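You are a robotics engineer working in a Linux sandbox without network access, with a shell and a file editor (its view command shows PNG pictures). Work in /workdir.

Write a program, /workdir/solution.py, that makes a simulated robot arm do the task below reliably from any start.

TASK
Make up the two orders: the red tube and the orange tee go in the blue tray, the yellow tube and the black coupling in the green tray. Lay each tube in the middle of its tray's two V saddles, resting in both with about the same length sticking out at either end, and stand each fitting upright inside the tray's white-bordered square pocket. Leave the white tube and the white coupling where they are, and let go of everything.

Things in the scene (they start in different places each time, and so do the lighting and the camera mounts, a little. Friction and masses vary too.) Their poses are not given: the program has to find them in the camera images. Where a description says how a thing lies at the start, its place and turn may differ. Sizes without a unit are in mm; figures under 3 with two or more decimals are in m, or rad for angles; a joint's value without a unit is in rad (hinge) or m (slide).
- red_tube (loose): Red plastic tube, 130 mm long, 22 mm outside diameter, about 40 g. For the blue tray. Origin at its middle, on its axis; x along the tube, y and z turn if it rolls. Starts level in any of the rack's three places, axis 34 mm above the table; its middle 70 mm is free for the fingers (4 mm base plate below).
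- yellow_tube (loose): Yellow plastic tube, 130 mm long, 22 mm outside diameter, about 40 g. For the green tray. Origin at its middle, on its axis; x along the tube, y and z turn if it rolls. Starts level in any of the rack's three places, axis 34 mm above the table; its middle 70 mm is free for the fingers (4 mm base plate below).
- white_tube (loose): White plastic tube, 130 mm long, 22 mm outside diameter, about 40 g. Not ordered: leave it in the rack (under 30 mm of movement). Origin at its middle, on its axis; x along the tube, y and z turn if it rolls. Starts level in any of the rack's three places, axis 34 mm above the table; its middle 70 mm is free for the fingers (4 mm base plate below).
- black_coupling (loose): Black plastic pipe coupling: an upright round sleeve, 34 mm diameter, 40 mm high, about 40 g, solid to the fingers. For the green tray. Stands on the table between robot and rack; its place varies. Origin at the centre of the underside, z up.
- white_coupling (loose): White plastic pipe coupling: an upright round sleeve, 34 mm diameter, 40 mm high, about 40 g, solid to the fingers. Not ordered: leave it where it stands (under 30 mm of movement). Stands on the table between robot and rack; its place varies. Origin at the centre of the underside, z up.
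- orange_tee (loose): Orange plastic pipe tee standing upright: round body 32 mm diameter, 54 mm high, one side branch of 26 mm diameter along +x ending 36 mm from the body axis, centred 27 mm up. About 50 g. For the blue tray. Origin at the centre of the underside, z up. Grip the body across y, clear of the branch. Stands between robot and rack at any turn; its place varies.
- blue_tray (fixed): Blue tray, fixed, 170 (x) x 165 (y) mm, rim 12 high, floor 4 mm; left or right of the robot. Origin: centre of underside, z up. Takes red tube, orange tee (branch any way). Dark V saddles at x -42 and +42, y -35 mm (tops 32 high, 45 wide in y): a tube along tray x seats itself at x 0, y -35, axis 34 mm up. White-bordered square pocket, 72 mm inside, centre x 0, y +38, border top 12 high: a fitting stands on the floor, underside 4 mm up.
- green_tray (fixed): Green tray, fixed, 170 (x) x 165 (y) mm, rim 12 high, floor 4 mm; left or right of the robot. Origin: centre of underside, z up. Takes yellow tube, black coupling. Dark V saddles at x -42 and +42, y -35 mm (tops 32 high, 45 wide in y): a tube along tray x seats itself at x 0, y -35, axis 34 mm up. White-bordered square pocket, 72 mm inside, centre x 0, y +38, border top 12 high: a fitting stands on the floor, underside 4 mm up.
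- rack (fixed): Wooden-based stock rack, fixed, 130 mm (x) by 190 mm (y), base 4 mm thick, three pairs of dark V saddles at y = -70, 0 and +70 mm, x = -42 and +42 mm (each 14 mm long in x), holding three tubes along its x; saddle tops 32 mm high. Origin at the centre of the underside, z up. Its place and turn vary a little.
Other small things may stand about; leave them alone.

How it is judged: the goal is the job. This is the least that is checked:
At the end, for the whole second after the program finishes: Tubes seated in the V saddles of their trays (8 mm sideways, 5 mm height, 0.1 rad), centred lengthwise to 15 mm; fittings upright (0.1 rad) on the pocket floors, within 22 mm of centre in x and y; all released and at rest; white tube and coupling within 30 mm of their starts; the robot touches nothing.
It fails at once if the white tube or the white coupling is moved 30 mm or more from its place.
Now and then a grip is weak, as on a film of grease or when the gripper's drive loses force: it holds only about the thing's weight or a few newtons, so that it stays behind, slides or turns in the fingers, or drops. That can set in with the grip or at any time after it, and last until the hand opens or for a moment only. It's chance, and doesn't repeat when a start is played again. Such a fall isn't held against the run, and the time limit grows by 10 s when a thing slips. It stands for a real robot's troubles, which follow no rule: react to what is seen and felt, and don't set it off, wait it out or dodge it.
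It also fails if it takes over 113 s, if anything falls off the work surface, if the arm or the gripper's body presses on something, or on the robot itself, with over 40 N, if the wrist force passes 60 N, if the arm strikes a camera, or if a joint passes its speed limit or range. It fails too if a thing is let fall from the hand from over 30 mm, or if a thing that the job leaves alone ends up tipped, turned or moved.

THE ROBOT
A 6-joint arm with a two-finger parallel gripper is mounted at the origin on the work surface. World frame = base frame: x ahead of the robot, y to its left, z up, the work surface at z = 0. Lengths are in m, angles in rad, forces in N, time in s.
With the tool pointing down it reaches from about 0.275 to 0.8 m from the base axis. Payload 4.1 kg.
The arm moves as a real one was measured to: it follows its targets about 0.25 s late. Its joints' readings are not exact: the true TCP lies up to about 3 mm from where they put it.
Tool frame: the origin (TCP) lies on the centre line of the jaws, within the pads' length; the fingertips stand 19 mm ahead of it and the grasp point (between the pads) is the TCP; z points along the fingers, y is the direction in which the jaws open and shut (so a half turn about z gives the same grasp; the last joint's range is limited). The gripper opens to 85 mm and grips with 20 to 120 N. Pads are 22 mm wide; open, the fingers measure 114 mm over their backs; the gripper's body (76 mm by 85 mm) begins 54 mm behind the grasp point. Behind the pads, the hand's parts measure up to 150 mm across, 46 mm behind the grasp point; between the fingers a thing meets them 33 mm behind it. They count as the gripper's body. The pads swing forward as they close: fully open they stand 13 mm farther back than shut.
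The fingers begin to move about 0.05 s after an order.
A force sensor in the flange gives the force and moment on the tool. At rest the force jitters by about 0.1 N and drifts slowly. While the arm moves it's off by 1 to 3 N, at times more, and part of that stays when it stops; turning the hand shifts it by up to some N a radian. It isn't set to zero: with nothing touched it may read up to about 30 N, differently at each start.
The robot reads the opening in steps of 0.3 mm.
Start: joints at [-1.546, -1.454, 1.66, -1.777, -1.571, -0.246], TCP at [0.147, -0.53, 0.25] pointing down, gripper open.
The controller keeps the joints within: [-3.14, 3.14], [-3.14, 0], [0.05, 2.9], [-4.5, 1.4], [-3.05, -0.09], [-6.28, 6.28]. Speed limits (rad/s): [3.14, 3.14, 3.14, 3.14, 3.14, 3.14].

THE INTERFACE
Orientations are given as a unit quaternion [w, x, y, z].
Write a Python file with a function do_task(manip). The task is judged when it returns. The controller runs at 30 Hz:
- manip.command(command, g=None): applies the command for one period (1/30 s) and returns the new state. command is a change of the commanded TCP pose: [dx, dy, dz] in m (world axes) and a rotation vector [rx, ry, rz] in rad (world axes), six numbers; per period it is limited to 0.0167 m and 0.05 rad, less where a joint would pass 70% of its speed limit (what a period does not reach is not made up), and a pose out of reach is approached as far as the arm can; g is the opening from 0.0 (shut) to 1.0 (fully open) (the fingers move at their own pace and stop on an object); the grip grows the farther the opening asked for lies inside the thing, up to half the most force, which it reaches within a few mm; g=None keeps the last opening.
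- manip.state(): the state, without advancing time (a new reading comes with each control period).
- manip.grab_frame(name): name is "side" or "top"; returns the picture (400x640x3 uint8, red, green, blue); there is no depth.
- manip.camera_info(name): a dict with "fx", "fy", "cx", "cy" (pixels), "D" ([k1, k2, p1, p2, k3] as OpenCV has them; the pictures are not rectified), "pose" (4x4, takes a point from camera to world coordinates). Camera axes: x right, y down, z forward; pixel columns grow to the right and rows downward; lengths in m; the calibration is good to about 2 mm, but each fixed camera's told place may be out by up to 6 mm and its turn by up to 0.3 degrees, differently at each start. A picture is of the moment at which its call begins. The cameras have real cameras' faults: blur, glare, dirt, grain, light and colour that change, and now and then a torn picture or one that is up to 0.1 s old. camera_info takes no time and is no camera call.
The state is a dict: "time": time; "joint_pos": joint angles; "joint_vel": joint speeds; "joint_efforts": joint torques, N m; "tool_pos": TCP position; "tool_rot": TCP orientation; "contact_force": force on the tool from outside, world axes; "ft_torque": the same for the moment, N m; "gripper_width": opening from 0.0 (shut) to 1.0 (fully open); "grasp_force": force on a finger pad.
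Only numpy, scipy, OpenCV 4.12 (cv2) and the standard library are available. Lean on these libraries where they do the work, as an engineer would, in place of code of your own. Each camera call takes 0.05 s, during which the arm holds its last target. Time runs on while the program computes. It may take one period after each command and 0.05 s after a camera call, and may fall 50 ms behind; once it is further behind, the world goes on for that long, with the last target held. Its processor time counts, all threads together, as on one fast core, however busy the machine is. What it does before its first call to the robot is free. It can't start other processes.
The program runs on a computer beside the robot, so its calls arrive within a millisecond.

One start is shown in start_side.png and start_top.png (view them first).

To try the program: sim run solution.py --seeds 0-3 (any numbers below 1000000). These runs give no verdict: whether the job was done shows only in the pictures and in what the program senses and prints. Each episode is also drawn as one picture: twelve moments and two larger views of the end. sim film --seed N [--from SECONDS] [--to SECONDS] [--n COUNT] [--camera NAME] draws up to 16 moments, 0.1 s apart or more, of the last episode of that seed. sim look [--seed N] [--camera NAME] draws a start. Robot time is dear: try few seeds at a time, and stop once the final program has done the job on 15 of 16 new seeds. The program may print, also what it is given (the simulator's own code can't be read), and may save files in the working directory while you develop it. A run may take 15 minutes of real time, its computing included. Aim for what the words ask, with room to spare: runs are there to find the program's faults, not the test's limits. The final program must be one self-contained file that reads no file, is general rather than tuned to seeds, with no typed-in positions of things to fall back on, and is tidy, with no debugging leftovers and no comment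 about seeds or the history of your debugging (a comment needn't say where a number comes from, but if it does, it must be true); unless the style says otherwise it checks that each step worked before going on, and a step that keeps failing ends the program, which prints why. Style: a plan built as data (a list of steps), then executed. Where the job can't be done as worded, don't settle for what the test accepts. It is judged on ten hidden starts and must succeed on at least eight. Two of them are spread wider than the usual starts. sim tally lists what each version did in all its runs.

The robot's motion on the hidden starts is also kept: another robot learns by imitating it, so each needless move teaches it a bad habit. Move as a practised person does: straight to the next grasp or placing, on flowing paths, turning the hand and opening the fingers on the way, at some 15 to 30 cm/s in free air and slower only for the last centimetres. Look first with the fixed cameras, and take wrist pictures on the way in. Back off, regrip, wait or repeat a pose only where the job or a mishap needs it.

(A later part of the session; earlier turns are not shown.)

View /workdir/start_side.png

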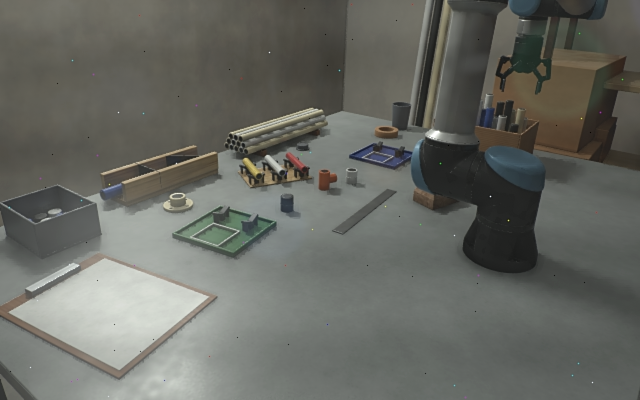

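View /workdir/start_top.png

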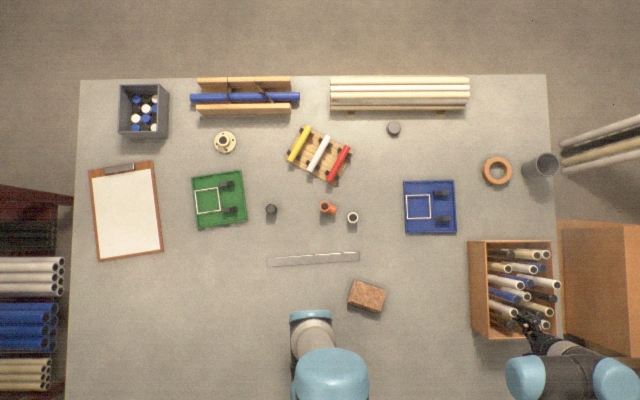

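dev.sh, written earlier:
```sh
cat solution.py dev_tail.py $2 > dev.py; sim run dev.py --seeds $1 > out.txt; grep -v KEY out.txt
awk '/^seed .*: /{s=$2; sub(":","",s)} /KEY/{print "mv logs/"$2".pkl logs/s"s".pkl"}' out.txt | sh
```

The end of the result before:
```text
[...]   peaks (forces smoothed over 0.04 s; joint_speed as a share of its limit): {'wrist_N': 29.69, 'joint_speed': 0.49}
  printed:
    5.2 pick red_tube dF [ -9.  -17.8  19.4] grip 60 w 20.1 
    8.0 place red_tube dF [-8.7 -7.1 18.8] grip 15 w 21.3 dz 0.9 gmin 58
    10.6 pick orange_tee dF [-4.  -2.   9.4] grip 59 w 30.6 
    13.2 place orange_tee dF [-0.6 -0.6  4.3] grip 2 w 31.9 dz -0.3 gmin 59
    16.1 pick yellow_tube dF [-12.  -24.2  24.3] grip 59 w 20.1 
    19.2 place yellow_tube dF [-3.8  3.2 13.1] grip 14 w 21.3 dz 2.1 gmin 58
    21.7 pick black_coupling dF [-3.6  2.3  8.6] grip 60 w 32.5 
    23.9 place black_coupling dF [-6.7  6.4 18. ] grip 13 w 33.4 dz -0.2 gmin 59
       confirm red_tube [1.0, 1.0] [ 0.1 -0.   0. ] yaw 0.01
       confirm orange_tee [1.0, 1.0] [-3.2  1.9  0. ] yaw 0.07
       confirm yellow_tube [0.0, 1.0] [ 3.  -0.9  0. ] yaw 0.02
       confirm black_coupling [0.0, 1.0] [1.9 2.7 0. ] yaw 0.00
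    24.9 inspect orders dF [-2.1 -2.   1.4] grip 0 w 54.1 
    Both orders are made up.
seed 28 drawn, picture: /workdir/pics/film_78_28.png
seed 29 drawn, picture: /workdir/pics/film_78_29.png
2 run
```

```bash
cd /workdir; python3 pl.py 2 10.55 11.25; echo; python3 pl.py 2 20.8 21.3; echo; python3 pl.py 29 15.8 16.3; echo;  python3 pl.py 28 4.4 4.9; echo; python3 pl.py 3 22.8 26.5 3; python3 pl.py 3 26.5 33 8
```

View /workdir/pics/film_76_3.png

```text
10.55 pick red_ [537.0  89.8  43.2] v70 c26 [0.0 0.0 0.0] g50.0 w50.0 f0.0
10.58 pick red_ [537.0  89.8  41.4] v53 c14 [ 0.3 -0.4  0.2] g50.0 w50.0 f0.0
10.62 pick red_ [537.0  89.7  40.0] v42 c4 [ 0.0  0.1 -0.1] g50.0 w50.0 f0.0
10.65 pick red_ [536.9  89.7  39.0] v30 c3 [0.4 0.3 0.2] g50.0 w50.0 f0.0
10.68 pick red_ [536.9  89.7  38.4] v20 c0 [0.1 0.6 0.4] g50.0 w50.0 f0.0
10.72 pick red_ [536.9  89.7  38.0] v13 c0 [0.5 0.7 0.6] g10.0 w50.0 f0.0
10.75 pick red_ [536.9  89.7  37.7] v9 c0 [0.3 0.0 0.3] g10.0 w48.7 f0.0
10.78 pick red_ [536.9  89.7  37.5] v6 c0 [-0.0 -0.1  0.6] g10.0 w44.3 f0.0
10.82 pick red_ [536.9  89.7  37.3] v4 c0 [ 0.1 -0.5  0.7] g10.0 w39.2 f0.0
10.85 pick red_ [536.9  89.7  37.2] v3 c0 [-0.1 -0.6  0.7] g10.0 w34.4 f0.0
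10.88 pick red_ [536.9  89.7  37.2] v2 c0 [-2.4 -4.1  5.0] g10.0 w29.3 f4.0
10.92 pick red_ [536.8  88.4  37.3] v39 c0 [-17.9 -33.2  22.4] g10.0 w24.5 f16.7
10.95 pick red_ [536.7  86.8  37.5] v47 c0 [-26.0 -32.8  34.7] g10.0 w20.1 f59.0
10.98 place red [536.7  86.9  37.7] v7 c8 [-19.6 -27.6  25.5] g10.0 w20.1 f57.8
11.02 place red [536.8  86.9  37.8] v2 c13 [-19.3 -27.6  24.7] g10.0 w20.1 f57.8
11.05 place red [536.8  86.9  37.8] v1 c41 [-18.6 -27.2  23.7] g10.0 w20.1 f57.8
11.08 place red [536.8  86.9  37.8] v1 c75 [-17.4 -27.3  21.6] g10.0 w20.1 f57.9
11.12 place red [536.8  87.0  37.9] v3 c113 [-14.9 -24.7  17.6] g10.0 w20.1 f58.0
11.15 place red [536.8  87.2  38.2] v12 c149 [ -8.3 -17.9  10.6] g10.0 w20.1 f58.2
11.18 place red [537.0  87.9  38.9] v29 c174 [-0.3 -6.2  2.8] g10.0 w20.1 f58.5
11.22 place red [537.0  88.9  40.0] v43 c179 [-0.4  0.8  0.1] g10.0 w20.1 f58.6
11.25 place red [536.9  89.3  41.6] v52 c162 [-1.2  0.1 -0.9] g10.0 w20.1 f58.6

20.82 pick yell [522.7  21.6  39.3] v34 c5 [0.0 0.0 0.0] g50.0 w50.0 f0.0
20.85 pick yell [522.7  21.6  38.6] v23 c0 [ 0.3 -0.4 -0.2] g50.0 w50.0 f0.0
20.88 pick yell [522.7  21.6  38.1] v15 c0 [ 0.3 -0.3 -0.0] g10.0 w50.0 f0.0
20.92 pick yell [522.7  21.6  37.8] v10 c0 [0.6 0.0 0.3] g10.0 w48.7 f0.0
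20.95 pick yell [522.7  21.6  37.5] v7 c0 [ 0.5 -0.1 -0.0] g10.0 w44.3 f0.0
20.98 pick yell [522.7  21.6  37.4] v4 c0 [ 0.7 -0.1 -0.1] g10.0 w39.2 f0.0
21.02 pick yell [522.7  21.6  37.3] v3 c0 [0.8 0.5 0.2] g10.0 w34.4 f0.0
21.05 pick yell [522.7  21.5  37.2] v4 c0 [ -5.6 -14.4   9.8] g10.0 w29.3 f8.5
21.08 pick yell [522.5  20.0  37.5] v46 c0 [-17.7 -34.2  21.4] g10.0 w24.5 f17.6
21.12 pick yell [522.4  18.5  37.7] v46 c0 [-27.0 -33.2  35.2] g10.0 w20.1 f58.7
21.15 place yel [522.5  18.6  37.9] v7 c8 [-21.0 -28.7  26.8] g10.0 w20.1 f57.7
21.18 place yel [522.5  18.6  38.0] v3 c13 [-20.6 -28.0  26.0] g10.0 w20.1 f57.7
21.22 place yel [522.5  18.6  38.0] v1 c41 [-19.9 -27.6  24.9] g10.0 w20.1 f57.8
21.25 place yel [522.5  18.7  38.1] v1 c75 [-18.5 -27.6  22.5] g10.0 w20.1 f57.8
21.28 place yel [522.5  18.7  38.1] v3 c113 [-15.7 -26.6  18.0] g10.0 w20.1 f58.0

15.82 pick yell [512.3  62.1  38.1] v15 c0 [0.0 0.0 0.0] g10.0 w50.0 f0.0
15.85 pick yell [512.3  62.1  37.7] v10 c0 [-0.3 -0.1  0.1] g10.0 w48.7 f0.0
15.88 pick yell [512.3  62.1  37.5] v6 c0 [-0.2 -0.1  0.1] g10.0 w44.3 f0.0
15.92 pick yell [512.3  62.1  37.4] v5 c0 [-0.4 -0.2  0.4] g10.0 w39.2 f0.0
15.95 pick yell [512.3  62.1  37.3] v3 c0 [-0.4 -0.1  0.7] g10.0 w34.4 f0.0
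15.98 pick yell [512.3  62.1  37.2] v2 c0 [-0.1 -0.4  0.4] g10.0 w29.3 f0.0
16.02 pick yell [512.5  61.2  37.4] v30 c0 [ -4.2 -26.9  14.4] g10.0 w24.5 f12.4
16.05 pick yell [512.9  59.7  37.9] v45 c0 [-12.6 -24.8  24.8] g10.0 w20.1 f59.4
16.08 place yel [512.9  59.8  38.0] v5 c8 [ -8.7 -21.7  19.0] g10.0 w20.1 f58.0
16.12 place yel [512.9  59.8  38.0] v2 c13 [ -8.1 -21.5  18.3] g10.0 w20.1 f58.0
16.15 place yel [512.9  59.8  38.1] v1 c41 [ -7.3 -21.4  17.3] g10.0 w20.1 f58.0
16.18 place yel [512.9  59.8  38.1] v1 c75 [ -6.1 -21.5  15.0] g10.0 w20.1 f58.1
16.22 place yel [512.9  59.9  38.2] v3 c113 [ -4.4 -19.1  11.5] g10.0 w20.1 f58.2
16.25 place yel [512.9  60.1  38.5] v11 c149 [ -0.9 -13.0   7.6] g10.0 w20.1 f58.3
16.28 place yel [512.8  60.7  39.0] v25 c174 [ 1.2 -3.6  1.0] g10.0 w20.1 f58.5

4.41 pick red_ [ 584.4 -170.6   39.6] v38 c7 [0.0 0.0 0.0] g50.0 w50.0 f0.0
4.44 pick red_ [ 584.3 -170.6   38.7] v26 c0 [ 0.3  1.5 -0.4] g50.0 w50.0 f0.0
4.47 pick red_ [ 584.4 -170.6   38.2] v17 c0 [-0.1  0.9  0.2] g10.0 w50.0 f0.0
4.51 pick red_ [ 584.4 -170.5   37.8] v11 c0 [-0.5  1.1 -0.2] g10.0 w48.7 f0.0
4.54 pick red_ [ 584.4 -170.5   37.6] v8 c0 [-0.2  1.2  0.1] g10.0 w44.3 f0.0
4.58 pick red_ [ 584.4 -170.5   37.4] v5 c0 [-0.1  1.3 -0.4] g10.0 w39.2 f0.0
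4.61 pick red_ [ 584.4 -170.5   37.3] v4 c0 [-0.6  1.1  0.3] g10.0 w34.4 f0.0
4.64 pick red_ [ 584.4 -170.5   37.2] v3 c0 [-0.1  1.1  0.4] g10.0 w29.3 f0.0
4.67 pick red_ [ 584.7 -171.4   37.6] v28 c0 [  0.6 -18.2  11.3] g10.0 w24.5 f8.8
4.71 pick red_ [ 585.0 -172.6   38.3] v45 c0 [ -5.0 -10.1  17.9] g10.0 w20.1 f59.3
4.74 place red [ 585.0 -172.5   38.5] v5 c8 [ -2.1 -12.2  12.5] g10.0 w20.1 f58.2
4.78 place red [ 585.0 -172.5   38.5] v1 c13 [ -1.4 -12.2  11.8] g10.0 w20.1 f58.2
4.81 place red [ 585.0 -172.5   38.5] v1 c41 [ -0.8 -12.2  11.3] g10.0 w20.1 f58.2
4.84 place red [ 585.0 -172.5   38.5] v1 c75 [  0.0 -12.7   9.7] g10.0 w20.1 f58.2
4.88 place red [ 584.9 -172.5   38.6] v3 c113 [  1.1 -11.6   7.0] g10.0 w20.1 f58.3

22.85 pick oran [552.5 195.5  35.2] v3 c0 [0.0 0.0 0.0] g20.0 w44.3 f0.0
22.95 pick oran [552.5 195.5  35.2] v3 c0 [-0.3 -0.4  3.3] g20.0 w30.6 f59.3
23.05 place ora [552.6 195.6  35.3] v0 c40 [-0.2 -0.7  3.1] g20.0 w30.6 f59.0
23.15 place ora [552.4 195.5  35.6] v8 c148 [ 0.2 -0.2 -1.2] g20.0 w30.6 f59.3
23.25 place ora [552.3 195.5  39.3] v55 c157 [ 0.1 -0.1 -1.7] g20.0 w30.6 f59.3
23.35 place ora [552.1 194.4  48.2] v103 c211 [ 0.4 -0.6 -1.0] g20.0 w30.6 f59.3
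23.45 place ora [550.5 189.1  59.0] v133 c302 [ 0.6  1.7 -0.9] g20.0 w30.6 f59.3
23.55 place ora [546.4 176.2  69.0] v190 c293 [0.7 0.7 0.6] g20.0 w30.6 f59.3
23.65 place ora [540.1 155.8  76.4] v241 c272 [0.7 0.2 0.4] g20.0 w30.6 f59.3
23.75 place ora [532.4 131.9  80.8] v261 c270 [ 0.7 -0.6 -0.6] g20.0 w30.6 f59.3
23.85 place ora [524.1 106.8  82.8] v267 c270 [ 0.0  0.8 -1.4] g20.0 w30.6 f59.3
23.95 place ora [515.6  81.3  83.7] v269 c270 [-0.0  0.6  0.1] g20.0 w30.6 f59.3
24.05 place ora [507.1  55.8  84.2] v269 c270 [ 1.5  0.6 -0.3] g20.0 w30.6 f59.3
24.15 place ora [498.5  30.3  84.6] v270 c270 [-1.0 -0.8 -0.6] g20.0 w31.5 f6.7
24.25 place ora [489.9   4.7  85.0] v269 c270 [ 1.1  1.0 -0.8] g20.0 w30.6 f59.3
24.35 place ora [481.3 -20.8  85.3] v269 c270 [ 0.7  0.2 -1.5] g20.0 w30.6 f59.3
24.45 place ora [472.7 -46.3  85.7] v269 c270 [-0.2 -1.5 -0.3] g20.0 w30.6 f59.3
24.55 place ora [464.1 -71.8  86.0] v269 c270 [-0.2  0.4 -0.5] g20.0 w30.6 f59.3
24.65 place ora [455.5 -97.3  86.4] v269 c270 [ 1.1 -0.7 -0.3] g20.0 w30.6 f59.3
24.75 place ora [ 446.9 -122.8   86.8] v269 c270 [ 0.8 -0.5 -0.6] g20.0 w30.6 f59.3
24.85 place ora [ 438.3 -148.3   87.1] v269 c270 [-0.0 -0.2 -1.4] g20.0 w30.6 f59.3
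24.95 place ora [ 429.7 -173.8   87.5] v269 c270 [-1.1  0.1  1.1] g20.0 w30.6 f59.3
25.05 place ora [ 421.1 -199.3   87.8] v269 c270 [1.2 1.5 0.2] g20.0 w30.6 f59.3
25.15 place ora [ 412.5 -224.8   88.2] v269 c270 [ 0.6 -0.7 -0.8] g20.0 w30.6 f59.3
25.25 place ora [ 403.9 -250.3   88.4] v270 c270 [ 1.3 -0.1 -1.3] g20.0 w30.6 f59.3
25.35 place ora [ 395.4 -275.8   87.4] v268 c228 [-0.2 -0.7 -0.6] g20.0 w30.6 f59.3
25.45 place ora [ 387.0 -300.4   84.1] v256 c130 [-0.8 -0.1  1.1] g20.0 w30.6 f59.3
25.55 place ora [ 379.9 -320.6   77.7] v204 c65 [ 0.3 -0.8  0.5] g20.0 w30.6 f59.3
25.65 place ora [ 375.2 -333.1   69.6] v133 c35 [-0.9 -1.1 -0.3] g20.0 w30.6 f59.3
25.75 place ora [ 372.8 -338.8   62.7] v76 c50 [-0.6 -0.0 -1.0] g31.8 w31.9 f2.5
25.85 place ora [ 371.9 -341.0   57.1] v56 c50 [ 0.4 -1.6 -0.1] g31.8 w31.9 f1.4
25.95 place ora [ 371.5 -341.7   52.0] v51 c38 [ 0.2 -0.7 -1.7] g31.8 w31.9 f1.4
26.05 place ora [ 371.4 -342.0   47.1] v47 c7 [-0.1 -0.7 -1.4] g31.8 w31.9 f1.4
26.15 place ora [ 371.3 -342.0   43.5] v30 c11 [ 0.6  0.4 -0.8] g31.8 w31.9 f1.4
26.25 place ora [ 371.3 -342.1   41.5] v16 c12 [ 0.3 -0.2  2.0] g31.8 w31.9 f1.6
26.35 place ora [ 371.3 -342.1   40.4] v9 c0 [-0.6 -0.0 -0.4] g52.0 w37.6 f0.0
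26.45 inspect o [ 371.3 -342.1   41.0] v9 c18 [-0.1  0.1  0.0] g52.0 w51.3 f0.0
26.58 inspect o [ 371.3 -342.1   42.6] v19 c139 [0.0 0.0 0.0] g52.0 w51.9 f0.0
26.85 inspect o [ 371.4 -342.3   68.0] v176 c251 [ 1.1  0.0 -1.2] g52.0 w51.9 f0.0
27.12 inspect o [ 371.9 -343.1  121.6] v158 c16 [ 0.5 -0.2  0.8] g52.0 w51.9 f0.0
27.82 inspect o [ 371.3 -342.1  140.0] v52 c19 [ 0.0 -0.4 -0.9] g52.0 w51.9 f0.0
28.09 inspect o [ 373.2 -337.1  140.0] v56 c243 [ 0.2 -1.2 -0.3] g52.0 w51.9 f0.0
28.36 inspect o [ 388.9 -297.5  141.3] v235 c271 [-0.3 -0.6  1.2] g52.0 w51.9 f0.0
28.62 inspect o [ 413.9 -233.0  148.0] v267 c270 [ 0.7 -0.3 -0.6] g52.0 w51.9 f0.0
28.89 inspect o [ 438.7 -167.6  163.1] v269 c270 [ 0.3  0.9 -0.6] g52.0 w51.9 f0.0
29.16 inspect o [ 463.0 -103.1  182.9] v269 c270 [ 0.5 -0.4 -0.5] g52.0 w51.9 f0.0
29.43 inspect o [486.8 -39.6 199.3] v238 c118 [0.8 1.0 1.0] g52.0 w51.9 f0.0
29.69 inspect o [499.0  -4.6 186.5] v124 c79 [0.8 0.8 1.1] g52.0 w51.9 f0.0
29.96 inspect o [500.0  -0.3 162.6] v36 c4 [ 0.0 -0.2  0.4] g52.0 w51.9 f0.0
31.39 inspect o [499.9   1.5 160.0] v23 c182 [ 0.3 -0.5  0.1] g52.0 w51.9 f0.0
31.66 inspect o [497.3  31.0 168.1] v197 c234 [ 0.3 -0.1  0.7] g52.0 w51.9 f0.0
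31.93 inspect o [493.1  78.3 194.7] v152 c125 [ 0.2  0.5 -0.5] g52.0 w51.9 f0.0
32.19 inspect o [490.8  97.4 181.2] v126 c19 [-0.3  0.3  0.0] g52.0 w51.9 f0.0
32.46 inspect o [490.1  99.2 161.6] v23 c0 [-0.1 -0.3  0.0] g52.0 w51.9 f0.0
```

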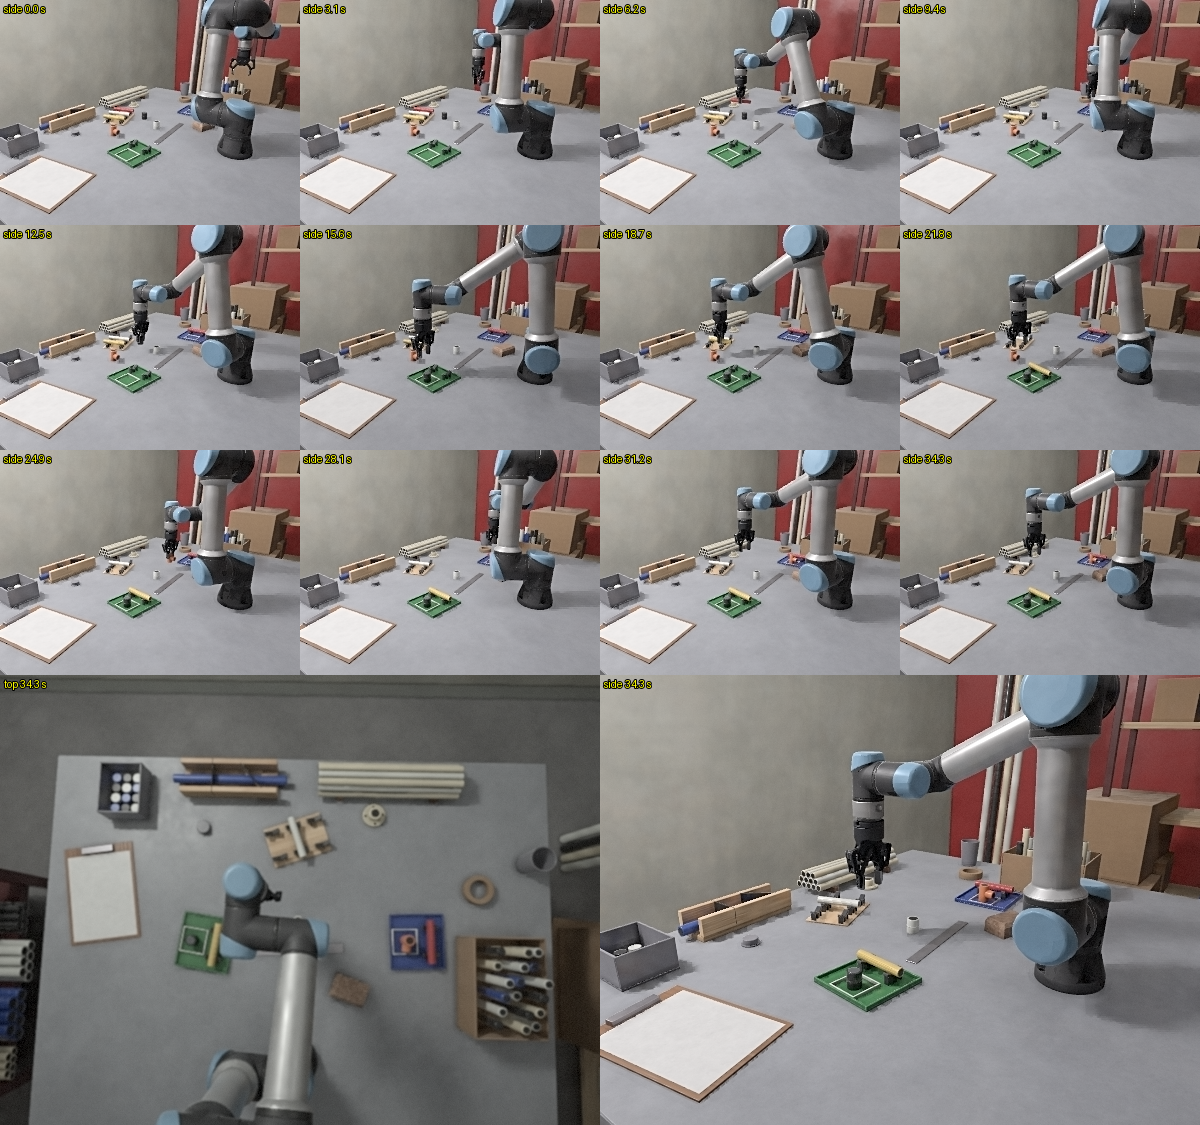

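```bash
cd /workdir; python3 - <<'E'
from ed import *
rep("arm.opening + 0.0012 ","arm.opening + 0.0008 ")
rep('''        self.state = manip.state()
        self.pos''','''        self.state = manip.state()
        self.bias = np.zeros(3)             # the arm's own reading of a place, less the cameras'
        self.pos''')
rep('return np.array(self.state["tool_pos"])','return self.state["tool_pos"] - self.bias')
between("    def grip(self","    def empty",'''    def centre(self, width):
        """Ease the jaws up to a thing that cannot slide, moving over if one finger meets it first."""
        across = self.rot.apply(Y) * (1, 1, 0)
        self.jaws = min(self.jaws, width + 0.020)
        for _ in range(45):
            if self.opening < width + 0.003:
                break
            self.jaws = max(self.jaws - 0.0015, width)
            self.tick()
            push = self.jolt @ across
            if abs(push) > 1.5 and self.state["grasp_force"] > 0.3 and self.opening > width + 0.002:
                shift = np.sign(push) * across * (self.opening - width) / 2
                target, self.jaws = self.pos, self.opening
                self.bias, self.pos = self.bias + shift, self.pos - shift
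                for _ in range(6):
                    self.tick(target)
                self.forces = self.forces[:1]

    def grip(self, width):
        """Close on a thing of the given width; tells whether it is held firmly."""
        self.jaws, openings = width - 0.012, []

        def closed():
            openings.append(self.opening)
            return self.state["grasp_force"] > 40 or (len(openings) > 5 and openings[-4] - openings[-1] < 0.0005)

        self.wait(1.0, closed)
        return self.state["grasp_force"] > 15 and abs(self.opening - width) < 0.008

''')
between("    low = np.maximum(least","        leave, arrive",'''    free_air = least_height(np.linspace(0, 1, 30)).max() + 0.02
    low = np.maximum(least_height(np.array([0.0, 1.0])), (start[2], end[2] + (0.02 if end[2] < free_air else 0)))
    for _ in range(6):
        first = np.array([0, low[0] + bulge] if start[2] < free_air else [0.3, low[0]])
        last = np.array([1, low[1] + bulge] if end[2] < free_air else [0.7, low[1]])
''')
rep("    The outline, in the tool frame, stays above the heights on the way across.\n","    An end that is in free air is left or reached level. The outline, in the tool\n    frame, stays above the heights on the way across.\n")
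between("    def pick(self","    def drag",'''    def pick(self, step):
        self.doubtful.add(step.name)
        self.reach(step)
        for _ in range(2):
            if self.scene[step.name].kind == "tube":
                self.arm.centre(step.width)
            if self.arm.grip(step.width):
                return
            if self.arm.empty(step.width):
                raise StepFailed("the fingers closed on nothing")
            print(f"the grip on the {step.name} is not firm")
            self.arm.release(step.opening)
        raise StepFailed("the fingers get no firm hold")

''')
between("    def inspect(self","    def find_doubtful",'''    def inspect(self, step):
        """Withdraw the hand and see that every ordered thing is in its place."""
        shapes = [[silhouette(view, [self.scene[name]]) for view in self.first_views] for name in ORDERS]
        self.withdraw(lambda masks: sum(min(cv2.mean(mask, shape)[0] for mask, shape in zip(masks, pair)) > 0.15
                                        for pair in shapes))
        views = self.look()
        for name, tray in ORDERS.items():
            seen = confirm(views, self.scene[name], self.scene.values())
            if seen is None or not delivered(seen, self.scene[tray]):
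                self.doubtful.add(name)
        self.find_doubtful()
        if self.outstanding():
            raise StepFailed("out of place: " + ", ".join(self.outstanding()))

    def withdraw(self, hindrance):
        """Raise the hand and move it aside as far as pays. hindrance rates the cameras' arm masks."""
        arm = self.arm
        spots = [np.r_[arm.pos[:2], LOOK_HEIGHT]]
        spots += [turn(bearing).apply((radius, 0, LOOK_HEIGHT))
                  for radius in (0.38, 0.48, 0.58) for bearing in np.arange(-0.6, 1.3, 0.15)]
        best, least = None, np.inf
        for spot in sorted(spots, key=lambda spot: np.linalg.norm(spot - arm.pos)):
            way = np.linalg.norm(spot - arm.pos)
            if way >= least:
                break
            cost = way + hindrance([arm_mask(camera, spot) for camera in self.cameras.values()])
            if cost < least:
                best, least = spot, cost
        if np.linalg.norm(best - arm.pos) > 0.01:
            upright = turn(heading(arm.rot.apply(X))) * HAND_DOWN
            if (upright * arm.rot.inv()).magnitude() > 0.1:
                arm.guarded(arm.straight(spots[0]))
            arm.guarded(arm.sweep(best, upright, hand_corners(arm.jaws), self.obstacles()))
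            arm.arrive()

    def uncover(self, place):
        """Take the arm out of the cameras' view of a place and its surroundings."""
        around = place + np.array(list(product((-0.06, -0.02, 0.02, 0.06), (-0.09, -0.03, 0.03, 0.09), [0])))
        pixels = [camera.project(around).astype(int).clip(0, np.array(PICTURE_SHAPE[::-1]) - 1).T
                  for camera in self.cameras.values()]
        self.withdraw(lambda masks: sum(weight * mask[v, u].mean()
                                        for weight, mask, (u, v) in zip((3, 1), masks, pixels)))

''')
rep("self.stand_aside([before])","self.uncover(before.pos)")
rep('''    def plan(self):
        names = [name for name, tray in ORDERS.items() if not delivered(self.scene[name], self.scene[tray])]
''','''    def outstanding(self):
        return [name for name, tray in ORDERS.items() if not delivered(self.scene[name], self.scene[tray])]

    def plan(self):
''')
rep("make_plan(names, self.scene","make_plan(self.outstanding(), self.scene")
rep("def recover(self):","def recover(self, step):")
rep("        self.lift()\n","        self.withdraw(lambda masks: 0)\n")
rep("MAX_FAILURES = 4 ","LOOK_HEIGHT = 0.14                          # of the TCP while the cameras look\nMAX_FAILURES = 4 ")
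rep('"drag" or "inspect"','"drag", "inspect" or "recover"')
import ed
i=ed.s.index("def do_task")
open('solution.py','w').write(ed.s[:i]+'''def execute(job, plan):
    """Carry out the steps in turn. A failed step is followed by a recovery and a new plan."""
    actions = {"pick": job.pick, "place": job.place, "drag": job.drag, "inspect": job.inspect, "recover": job.recover}
    failures = Counter()
    while plan:
        step = plan.pop(0)
        try:
            actions[step.action](step)
            if step.action == "recover":
                plan = job.plan()
        except StepFailed as failure:
            print(f"{step.action} {step.name}: {failure}")
            failures[step.name] += 1
            if failures[step.name] >= MAX_FAILURES:
                raise StepFailed(f"{step.action} {step.name} keeps failing: {failure}") from failure
            plan = [Step("recover", step.name)]


def do_task(manip):
    try:
        job = Job(manip)
        execute(job, job.plan())
        print("Both orders are made up.")
    except StepFailed as failure:
        print(f"Stopped: {failure}")
''')
E
sed -i "s/if n=='place' else '')/if n=='place' else 'bias %s'%(self.arm.bias*1e3))/" dev_tail.py
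sh dev.sh 2-2;  python3 pl.py 2 10.7 11.7
cat > hook1.py <<'E'
DROPS={'orange_tee':0.9,'black_coupling':0.9,'red_tube':0.8,'yellow_tube':0.25};T0={}
def HOOK(p,g):
    a,n=p.tag.split(' ')
    if a=='place' and n in DROPS:
        t=p.m.state()['time'];T0.setdefault(n,t)
        if DROPS[n]<t-T0[n]<DROPS[n]+.3: return (DIAMETER[n.split('_')[1]]+.001)/.085
    return g
E
sh dev.sh 4-4 hook1.py
```

```text
seed 2: ran (27.53 s, 1.17 s of it while the program computed)
  peaks (forces smoothed over 0.04 s; joint_speed as a share of its limit): {'wrist_N': 19.28, 'joint_speed': 0.5}
  printed:
    4.8 pick orange_tee dF [-1.4  0.7  5.7] grip 59 w 30.6 bias [0. 0. 0.]
    8.2 place orange_tee dF [-8.9 -6.  22.3] grip 17 w 31.5 dz -0.4 gmin 59
    11.5 pick red_tube dF [ 7.5 13.5 -8. ] grip 0 w 28.3 bias [-0.7 -3.6  0. ]
    13.9 place red_tube dF [-9.4 -5.6 20.7] grip 26 w 21.0 dz -0.0 gmin 58
    16.0 pick black_coupling dF [-6.5 -2.3 15.1] grip 59 w 32.5 bias [-0.7 -3.6  0. ]
    19.4 place black_coupling dF [-6.9  3.1 15.8] grip 26 w 33.1 dz -0.3 gmin 59
    22.1 pick yellow_tube dF [ -6.4 -15.7   8.5] grip 13 w 21.3 bias [-0.7 -3.6  0. ]
    24.8 place yellow_tube dF [-5.4  3.  13.3] grip 25 w 21.0 dz -0.2 gmin 58
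       confirm red_tube [1.0, 1.0] [-1.   0.2  0. ] yaw 0.00
       confirm orange_tee [1.0, 1.0] [5.6 6.  0. ] yaw 0.06
       confirm yellow_tube [0.0, 1.0] [1.5 0.  0. ] yaw 0.01
       confirm black_coupling [1.0, 1.0] [ 1.  -0.3  0. ] yaw 0.00
    25.8 inspect orders dF [-0.  -0.4  4. ] grip 0 w 42.0 bias [-0.7 -3.6  0. ]
    Both orders are made up.
seed 2 drawn, picture: /workdir/pics/film_79_2.png
1 run
10.72 pick red_ [536.9  89.7  37.7] v9 c0 [0.0 0.0 0.0] g39.0 w48.7 f0.0
10.76 pick red_ [536.9  89.7  37.5] v6 c0 [-0.2 -0.4 -0.2] g37.5 w44.3 f0.0
10.79 pick red_ [536.9  89.7  37.3] v4 c0 [-0.4 -0.8  0.2] g36.0 w39.2 f0.0
10.82 pick red_ [536.9  89.7  37.2] v3 c0 [-0.4 -0.9  0.1] g34.5 w36.6 f0.0
10.86 pick red_ [536.9  89.7  37.2] v2 c0 [-0.6 -0.8  0.4] g33.0 w35.0 f0.0
10.89 pick red_ [536.9  89.7  37.1] v1 c0 [-0.3 -1.1  0.3] g31.5 w33.4 f0.0
10.93 pick red_ [536.9  89.7  37.1] v1 c0 [-0.3 -1.2  0.2] g30.0 w32.2 f0.0
10.96 pick red_ [536.9  89.7  37.1] v1 c0 [-0.3 -1.2 -0.0] g28.5 w30.6 f0.0
10.99 pick red_ [536.9  89.6  37.1] v3 c0 [-2.9 -8.5  4.4] g27.0 w29.3 f3.8
11.03 pick red_ [536.9  89.1  37.1] v13 c110 [ -7.4 -13.9   8.5] g29.3 w27.7 f6.5
11.06 pick red_ [536.9  88.9  37.2] v6 c0 [ 0.1 -0.4  0.5] g29.3 w28.3 f0.0
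11.09 pick red_ [536.9  89.2  37.1] v8 c0 [-0.6 -0.1  0.3] g29.3 w29.3 f0.0
11.12 pick red_ [536.8  89.0  37.1] v8 c0 [-0.6 -0.3  0.7] g29.3 w29.3 f0.0
11.16 pick red_ [536.7  88.6  37.0] v13 c0 [-0.4 -0.2  0.3] g29.3 w29.3 f0.0
11.19 pick red_ [536.6  88.1  37.0] v13 c0 [-0.7 -0.9  0.5] g29.3 w29.3 f0.0
11.22 pick red_ [536.5  87.7  37.0] v12 c0 [-0.6 -0.9  0.6] g27.8 w29.3 f0.0
11.26 pick red_ [536.5  87.4  37.0] v10 c0 [-0.5 -0.6  0.4] g26.3 w28.3 f0.0
11.29 pick red_ [536.4  87.1  37.0] v8 c0 [-0.7 -0.3  0.8] g24.8 w26.8 f0.0
11.32 pick red_ [536.4  86.9  37.0] v7 c0 [-1.0 -1.0  0.4] g23.3 w25.5 f0.0
11.36 pick red_ [536.3  86.7  37.0] v6 c0 [-1.5 -2.0  0.7] g22.0 w23.9 f0.6
11.39 pick red_ [536.3  86.4  37.0] v10 c0 [-4.5 -8.1  4.5] g10.0 w22.6 f3.6
11.43 pick red_ [536.3  86.0  37.1] v13 c0 [-7.2 -7.3 10.9] g10.0 w21.0 f26.9
11.46 pick red_ [536.3  85.9  37.2] v6 c0 [-6.6 -5.3  8.3] g10.0 w20.1 f58.3
11.49 place red [536.3  85.8  37.3] v1 c8 [-5.9 -5.1  7.2] g10.0 w20.1 f58.3
11.53 place red [536.3  85.8  37.3] v0 c13 [-5.5 -4.7  6.9] g10.0 w20.1 f58.3
11.56 place red [536.2  85.8  37.3] v0 c41 [-5.0 -4.4  6.2] g10.0 w20.1 f58.4
11.59 place red [536.2  85.8  37.3] v1 c75 [-3.8 -4.2  4.0] g10.0 w20.1 f58.4
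11.62 place red [536.2  85.8  37.4] v3 c113 [-1.2 -2.8  0.5] g10.0 w20.1 f58.5
11.66 place red [536.2  86.0  37.7] v10 c149 [-0.7 -0.6 -0.8] g10.0 w20.1 f58.6
11.69 place red [536.1  86.1  38.4] v20 c174 [-0.7 -1.1 -1.1] g10.0 w20.1 f58.6
seed 4: ran (22.24 s, 3.14 s of it while the program computed)
  peaks (forces smoothed over 0.04 s; joint_speed as a share of its limit): {'wrist_N': 8.55, 'joint_speed': 0.44}
  printed:
    4.9 pick black_coupling dF [-5.8  1.4 14. ] grip 59 w 32.5 bias [0. 0. 0.]
    6.3 place black_coupling dF [1.9 0.5 1.9] grip 0 w 35.0 dz 64.4 gmin 59
    place black_coupling: it slipped out of the fingers
       confirm black_coupling [0.0, 1.0] None 
       relocate black_coupling [487.8 -99.4  22.3] axis [  0.   0. 100.] off [-14.6 101.2  -1.7]
    8.7 recover black_coupling dF [-3.3 -0.1 -0.9] grip 0 w 22.0 bias [0. 0. 0.]
    12.3 pick orange_tee dF [ 2.9 -0.3  2.6] grip 58 w 32.8 bias [0. 0. 0.]
    16.2 place orange_tee dF [ 0.5 -0.2 -0.9] grip 21 w 33.8 dz -3.1 gmin 21
    place orange_tee: it was not felt to touch down
       confirm orange_tee [0.0, 1.0] None 
       relocate orange_tee [482.4 -93.6  26.9] axis [  0.   0. 100.] off [ -35.8 -493.4   -4.1]
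    19.0 recover orange_tee dF [-1.  -0.6 -1.6] grip 0 w 51.9 bias [0. 0. 0.]
    recover orange_tee: no room for the fingers around the black_coupling
    recover orange_tee: no room for the fingers around the black_coupling
    recover orange_tee: no room for the fingers around the black_coupling
    Stopped: recover orange_tee keeps failing: no room for the fingers around the black_coupling
seed 4 drawn, picture: /workdir/pics/film_80_4.png
1 run
```

```bash
cd /workdir; cat > fr.py <<'E'
import pickle,cv2,numpy as np,sys
log,fr,info,sc=pickle.load(open(sys.argv[1],'rb'));T=[]
for i in range(0,len(fr),6):
    r=[cv2.resize(fr[i+k][1][b[1]:b[1]+170,b[0]:b[0]+320,::-1],None,fx=2,fy=2,interpolation=cv2.INTER_CUBIC) for k,b in enumerate(((160,115),(140,120)))]
    cv2.putText(r[0],'%d t%.1f'%(i//6,fr[i][2]['time']),(5,25),0,0.8,(0,255,255),2);T.append(np.vstack(r))
if len(sys.argv)>2:T=[T[int(i)] for i in sys.argv[2:]]
while len(T)%3:T.append(T[0]*0)
cv2.imwrite('z.png',np.vstack([np.hstack(T[i:i+3]) for i in range(0,len(T),3)]))
E
cp logs/s4.pkl logs/d4.pkl; python3 fr.py logs/d4.pkl; python3 pl.py 4 5.7 8.8 3;  python3 pl.py 4 12 13.8 3; sim film --seed 4 --from 5.6 --to 7.1 --n 12 --camera side
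```

View /workdir/z.png

```text
5.78 place bla [483.8 -51.5  92.8] v250 c271 [0.0 0.0 0.0] g22.0 w32.2 f59.4
5.88 place bla [484.8 -77.2  96.1] v262 c270 [-1.7 -0.7 -1.5] g35.0 w33.8 f4.1
5.98 place bla [ 485.7 -103.6   97.4] v266 c270 [-0.1 -0.7 -1.4] g35.0 w35.0 f0.0
6.08 place bla [ 486.7 -130.4   96.9] v268 c234 [-0.5  0.4 -0.1] g35.0 w35.0 f0.0
6.18 place bla [ 487.5 -156.4   93.8] v257 c141 [-0.5 -0.7 -0.5] g22.0 w33.8 f0.0
6.28 place bla [ 487.9 -178.2   87.5] v209 c133 [-1.7 -1.2 -0.7] g22.0 w22.3 f0.0
6.38 recover b [ 487.9 -192.2   78.4] v147 c39 [ 0.7 -1.4 -1.6] g22.0 w22.0 f0.0
6.48 recover b [ 487.6 -199.4   71.5] v75 c152 [-0.4 -0.6 -2.1] g22.0 w22.0 f0.0
6.58 recover b [ 487.4 -202.7   71.3] v36 c234 [-0.6  0.1 -2.2] g22.0 w22.0 f0.0
6.68 recover b [ 487.4 -204.4   79.5] v112 c255 [-0.7 -0.4 -2.4] g22.0 w22.0 f0.0
6.78 recover b [ 487.8 -205.4   95.5] v180 c110 [-0.4 -0.2 -3.0] g22.0 w22.0 f0.0
6.88 recover b [ 488.1 -206.0  113.9] v178 c21 [ 0.7  0.9 -0.6] g22.0 w22.0 f0.0
6.98 recover b [ 488.1 -206.2  128.2] v122 c37 [ 1.7  0.0 -0.2] g22.0 w22.0 f0.0
7.08 recover b [ 487.9 -206.1  135.9] v56 c5 [ 0.2 -0.3 -1.1] g22.0 w22.0 f0.0
7.56 recover b [ 487.5 -205.8  140.0] v57 c12 [ 0.3  0.2 -1.5] g22.0 w22.0 f0.0
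7.66 recover b [ 487.4 -205.8  140.0] v3 c75 [ 0.5  0.3 -1.3] g22.0 w22.0 f0.0
7.76 recover b [ 485.9 -205.3  139.9] v26 c181 [ 1.6 -0.3 -1.7] g22.0 w22.0 f0.0
7.86 recover b [ 480.3 -203.9  140.0] v79 c262 [ 1.7  0.2 -0.6] g22.0 w22.0 f0.0
7.96 recover b [ 468.0 -200.6  140.2] v152 c306 [ 0.5  1.2 -1.2] g22.0 w22.0 f0.0
8.06 recover b [ 448.7 -195.6  140.6] v221 c273 [ 1.6 -0.8 -1.1] g22.0 w22.0 f0.0
8.16 recover b [ 424.9 -189.3  141.2] v255 c252 [ 1.2 -2.3 -1.1] g22.0 w22.0 f0.0
8.26 recover b [ 399.7 -182.6  141.6] v260 c143 [ 0.6  0.5 -0.4] g22.0 w22.0 f0.0
8.36 recover b [ 376.7 -176.1  141.6] v225 c52 [-0.9  1.1 -1.2] g22.0 w22.0 f0.0
8.46 recover b [ 359.3 -171.0  141.3] v158 c18 [-2.1  0.7 -0.8] g22.0 w22.0 f0.0
8.56 recover b [ 349.0 -167.7  140.8] v84 c23 [-1.5 -0.4 -1.5] g22.0 w22.0 f0.0
8.66 recover b [ 344.5 -166.2  140.5] v33 c0 [ 0.2 -0.7 -0.8] g22.0 w22.0 f0.0
12.04 pick oran [482.2 -93.1  62.7] v24 c0 [0.0 0.0 0.0] g60.0 w59.9 f0.0
12.14 pick oran [482.3 -93.0  61.6] v7 c0 [0.1 0.4 0.2] g20.0 w54.1 f0.0
12.24 pick oran [482.3 -93.1  61.2] v2 c0 [0.4 0.8 0.3] g20.0 w39.5 f0.2
12.34 place ora [482.6 -93.3  61.4] v0 c14 [ 1.3 -0.7  4.1] g20.0 w32.8 f58.4
12.44 place ora [482.6 -93.3  61.5] v2 c75 [ 0.9 -0.6  2.9] g20.0 w32.8 f58.5
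12.54 place ora [482.2 -93.0  62.7] v21 c182 [ 0.0  0.1 -0.9] g20.0 w32.8 f58.9
12.64 place ora [482.1 -93.0  68.2] v76 c251 [-0.2  0.6 -1.0] g20.0 w32.8 f58.9
12.74 place ora [482.4 -93.1  80.6] v147 c165 [-1.9  1.2 -1.4] g20.0 w32.8 f58.8
12.84 place ora [482.8 -93.2  97.9] v178 c108 [-0.1  0.4  0.2] g20.0 w32.8 f58.8
12.94 place ora [483.3 -92.1 113.9] v149 c205 [-0.8 -1.1 -0.5] g20.0 w32.8 f58.8
13.04 place ora [484.8 -86.2 126.2] v139 c298 [-0.0 -0.8  0.2] g20.0 w32.8 f58.8
13.14 place ora [488.3 -72.9 135.3] v185 c296 [-0.6 -0.5 -0.5] g20.0 w32.8 f58.8
13.24 place ora [494.0 -52.4 140.9] v236 c272 [-0.6  0.9 -0.3] g33.0 w32.8 f58.8
13.34 place ora [500.5 -28.2 143.0] v257 c270 [-3.2  1.4  1.7] g33.0 w32.8 f58.8
13.44 place ora [507.2  -2.8 142.9] v265 c270 [1.0 0.9 1.6] g33.0 w33.1 f40.2
13.54 place ora [514.0  23.0 141.7] v267 c270 [ 0.4  0.1 -1.3] g20.0 w33.1 f40.2
13.64 place ora [520.7  48.9 140.0] v269 c270 [-1.3  1.5 -0.4] g20.0 w32.8 f58.7
13.74 place ora [527.5  74.9 138.3] v269 c270 [-1.2 -0.9 -0.4] g20.0 w32.8 f58.7
picture: /workdir/pics/part_0_4.png
```

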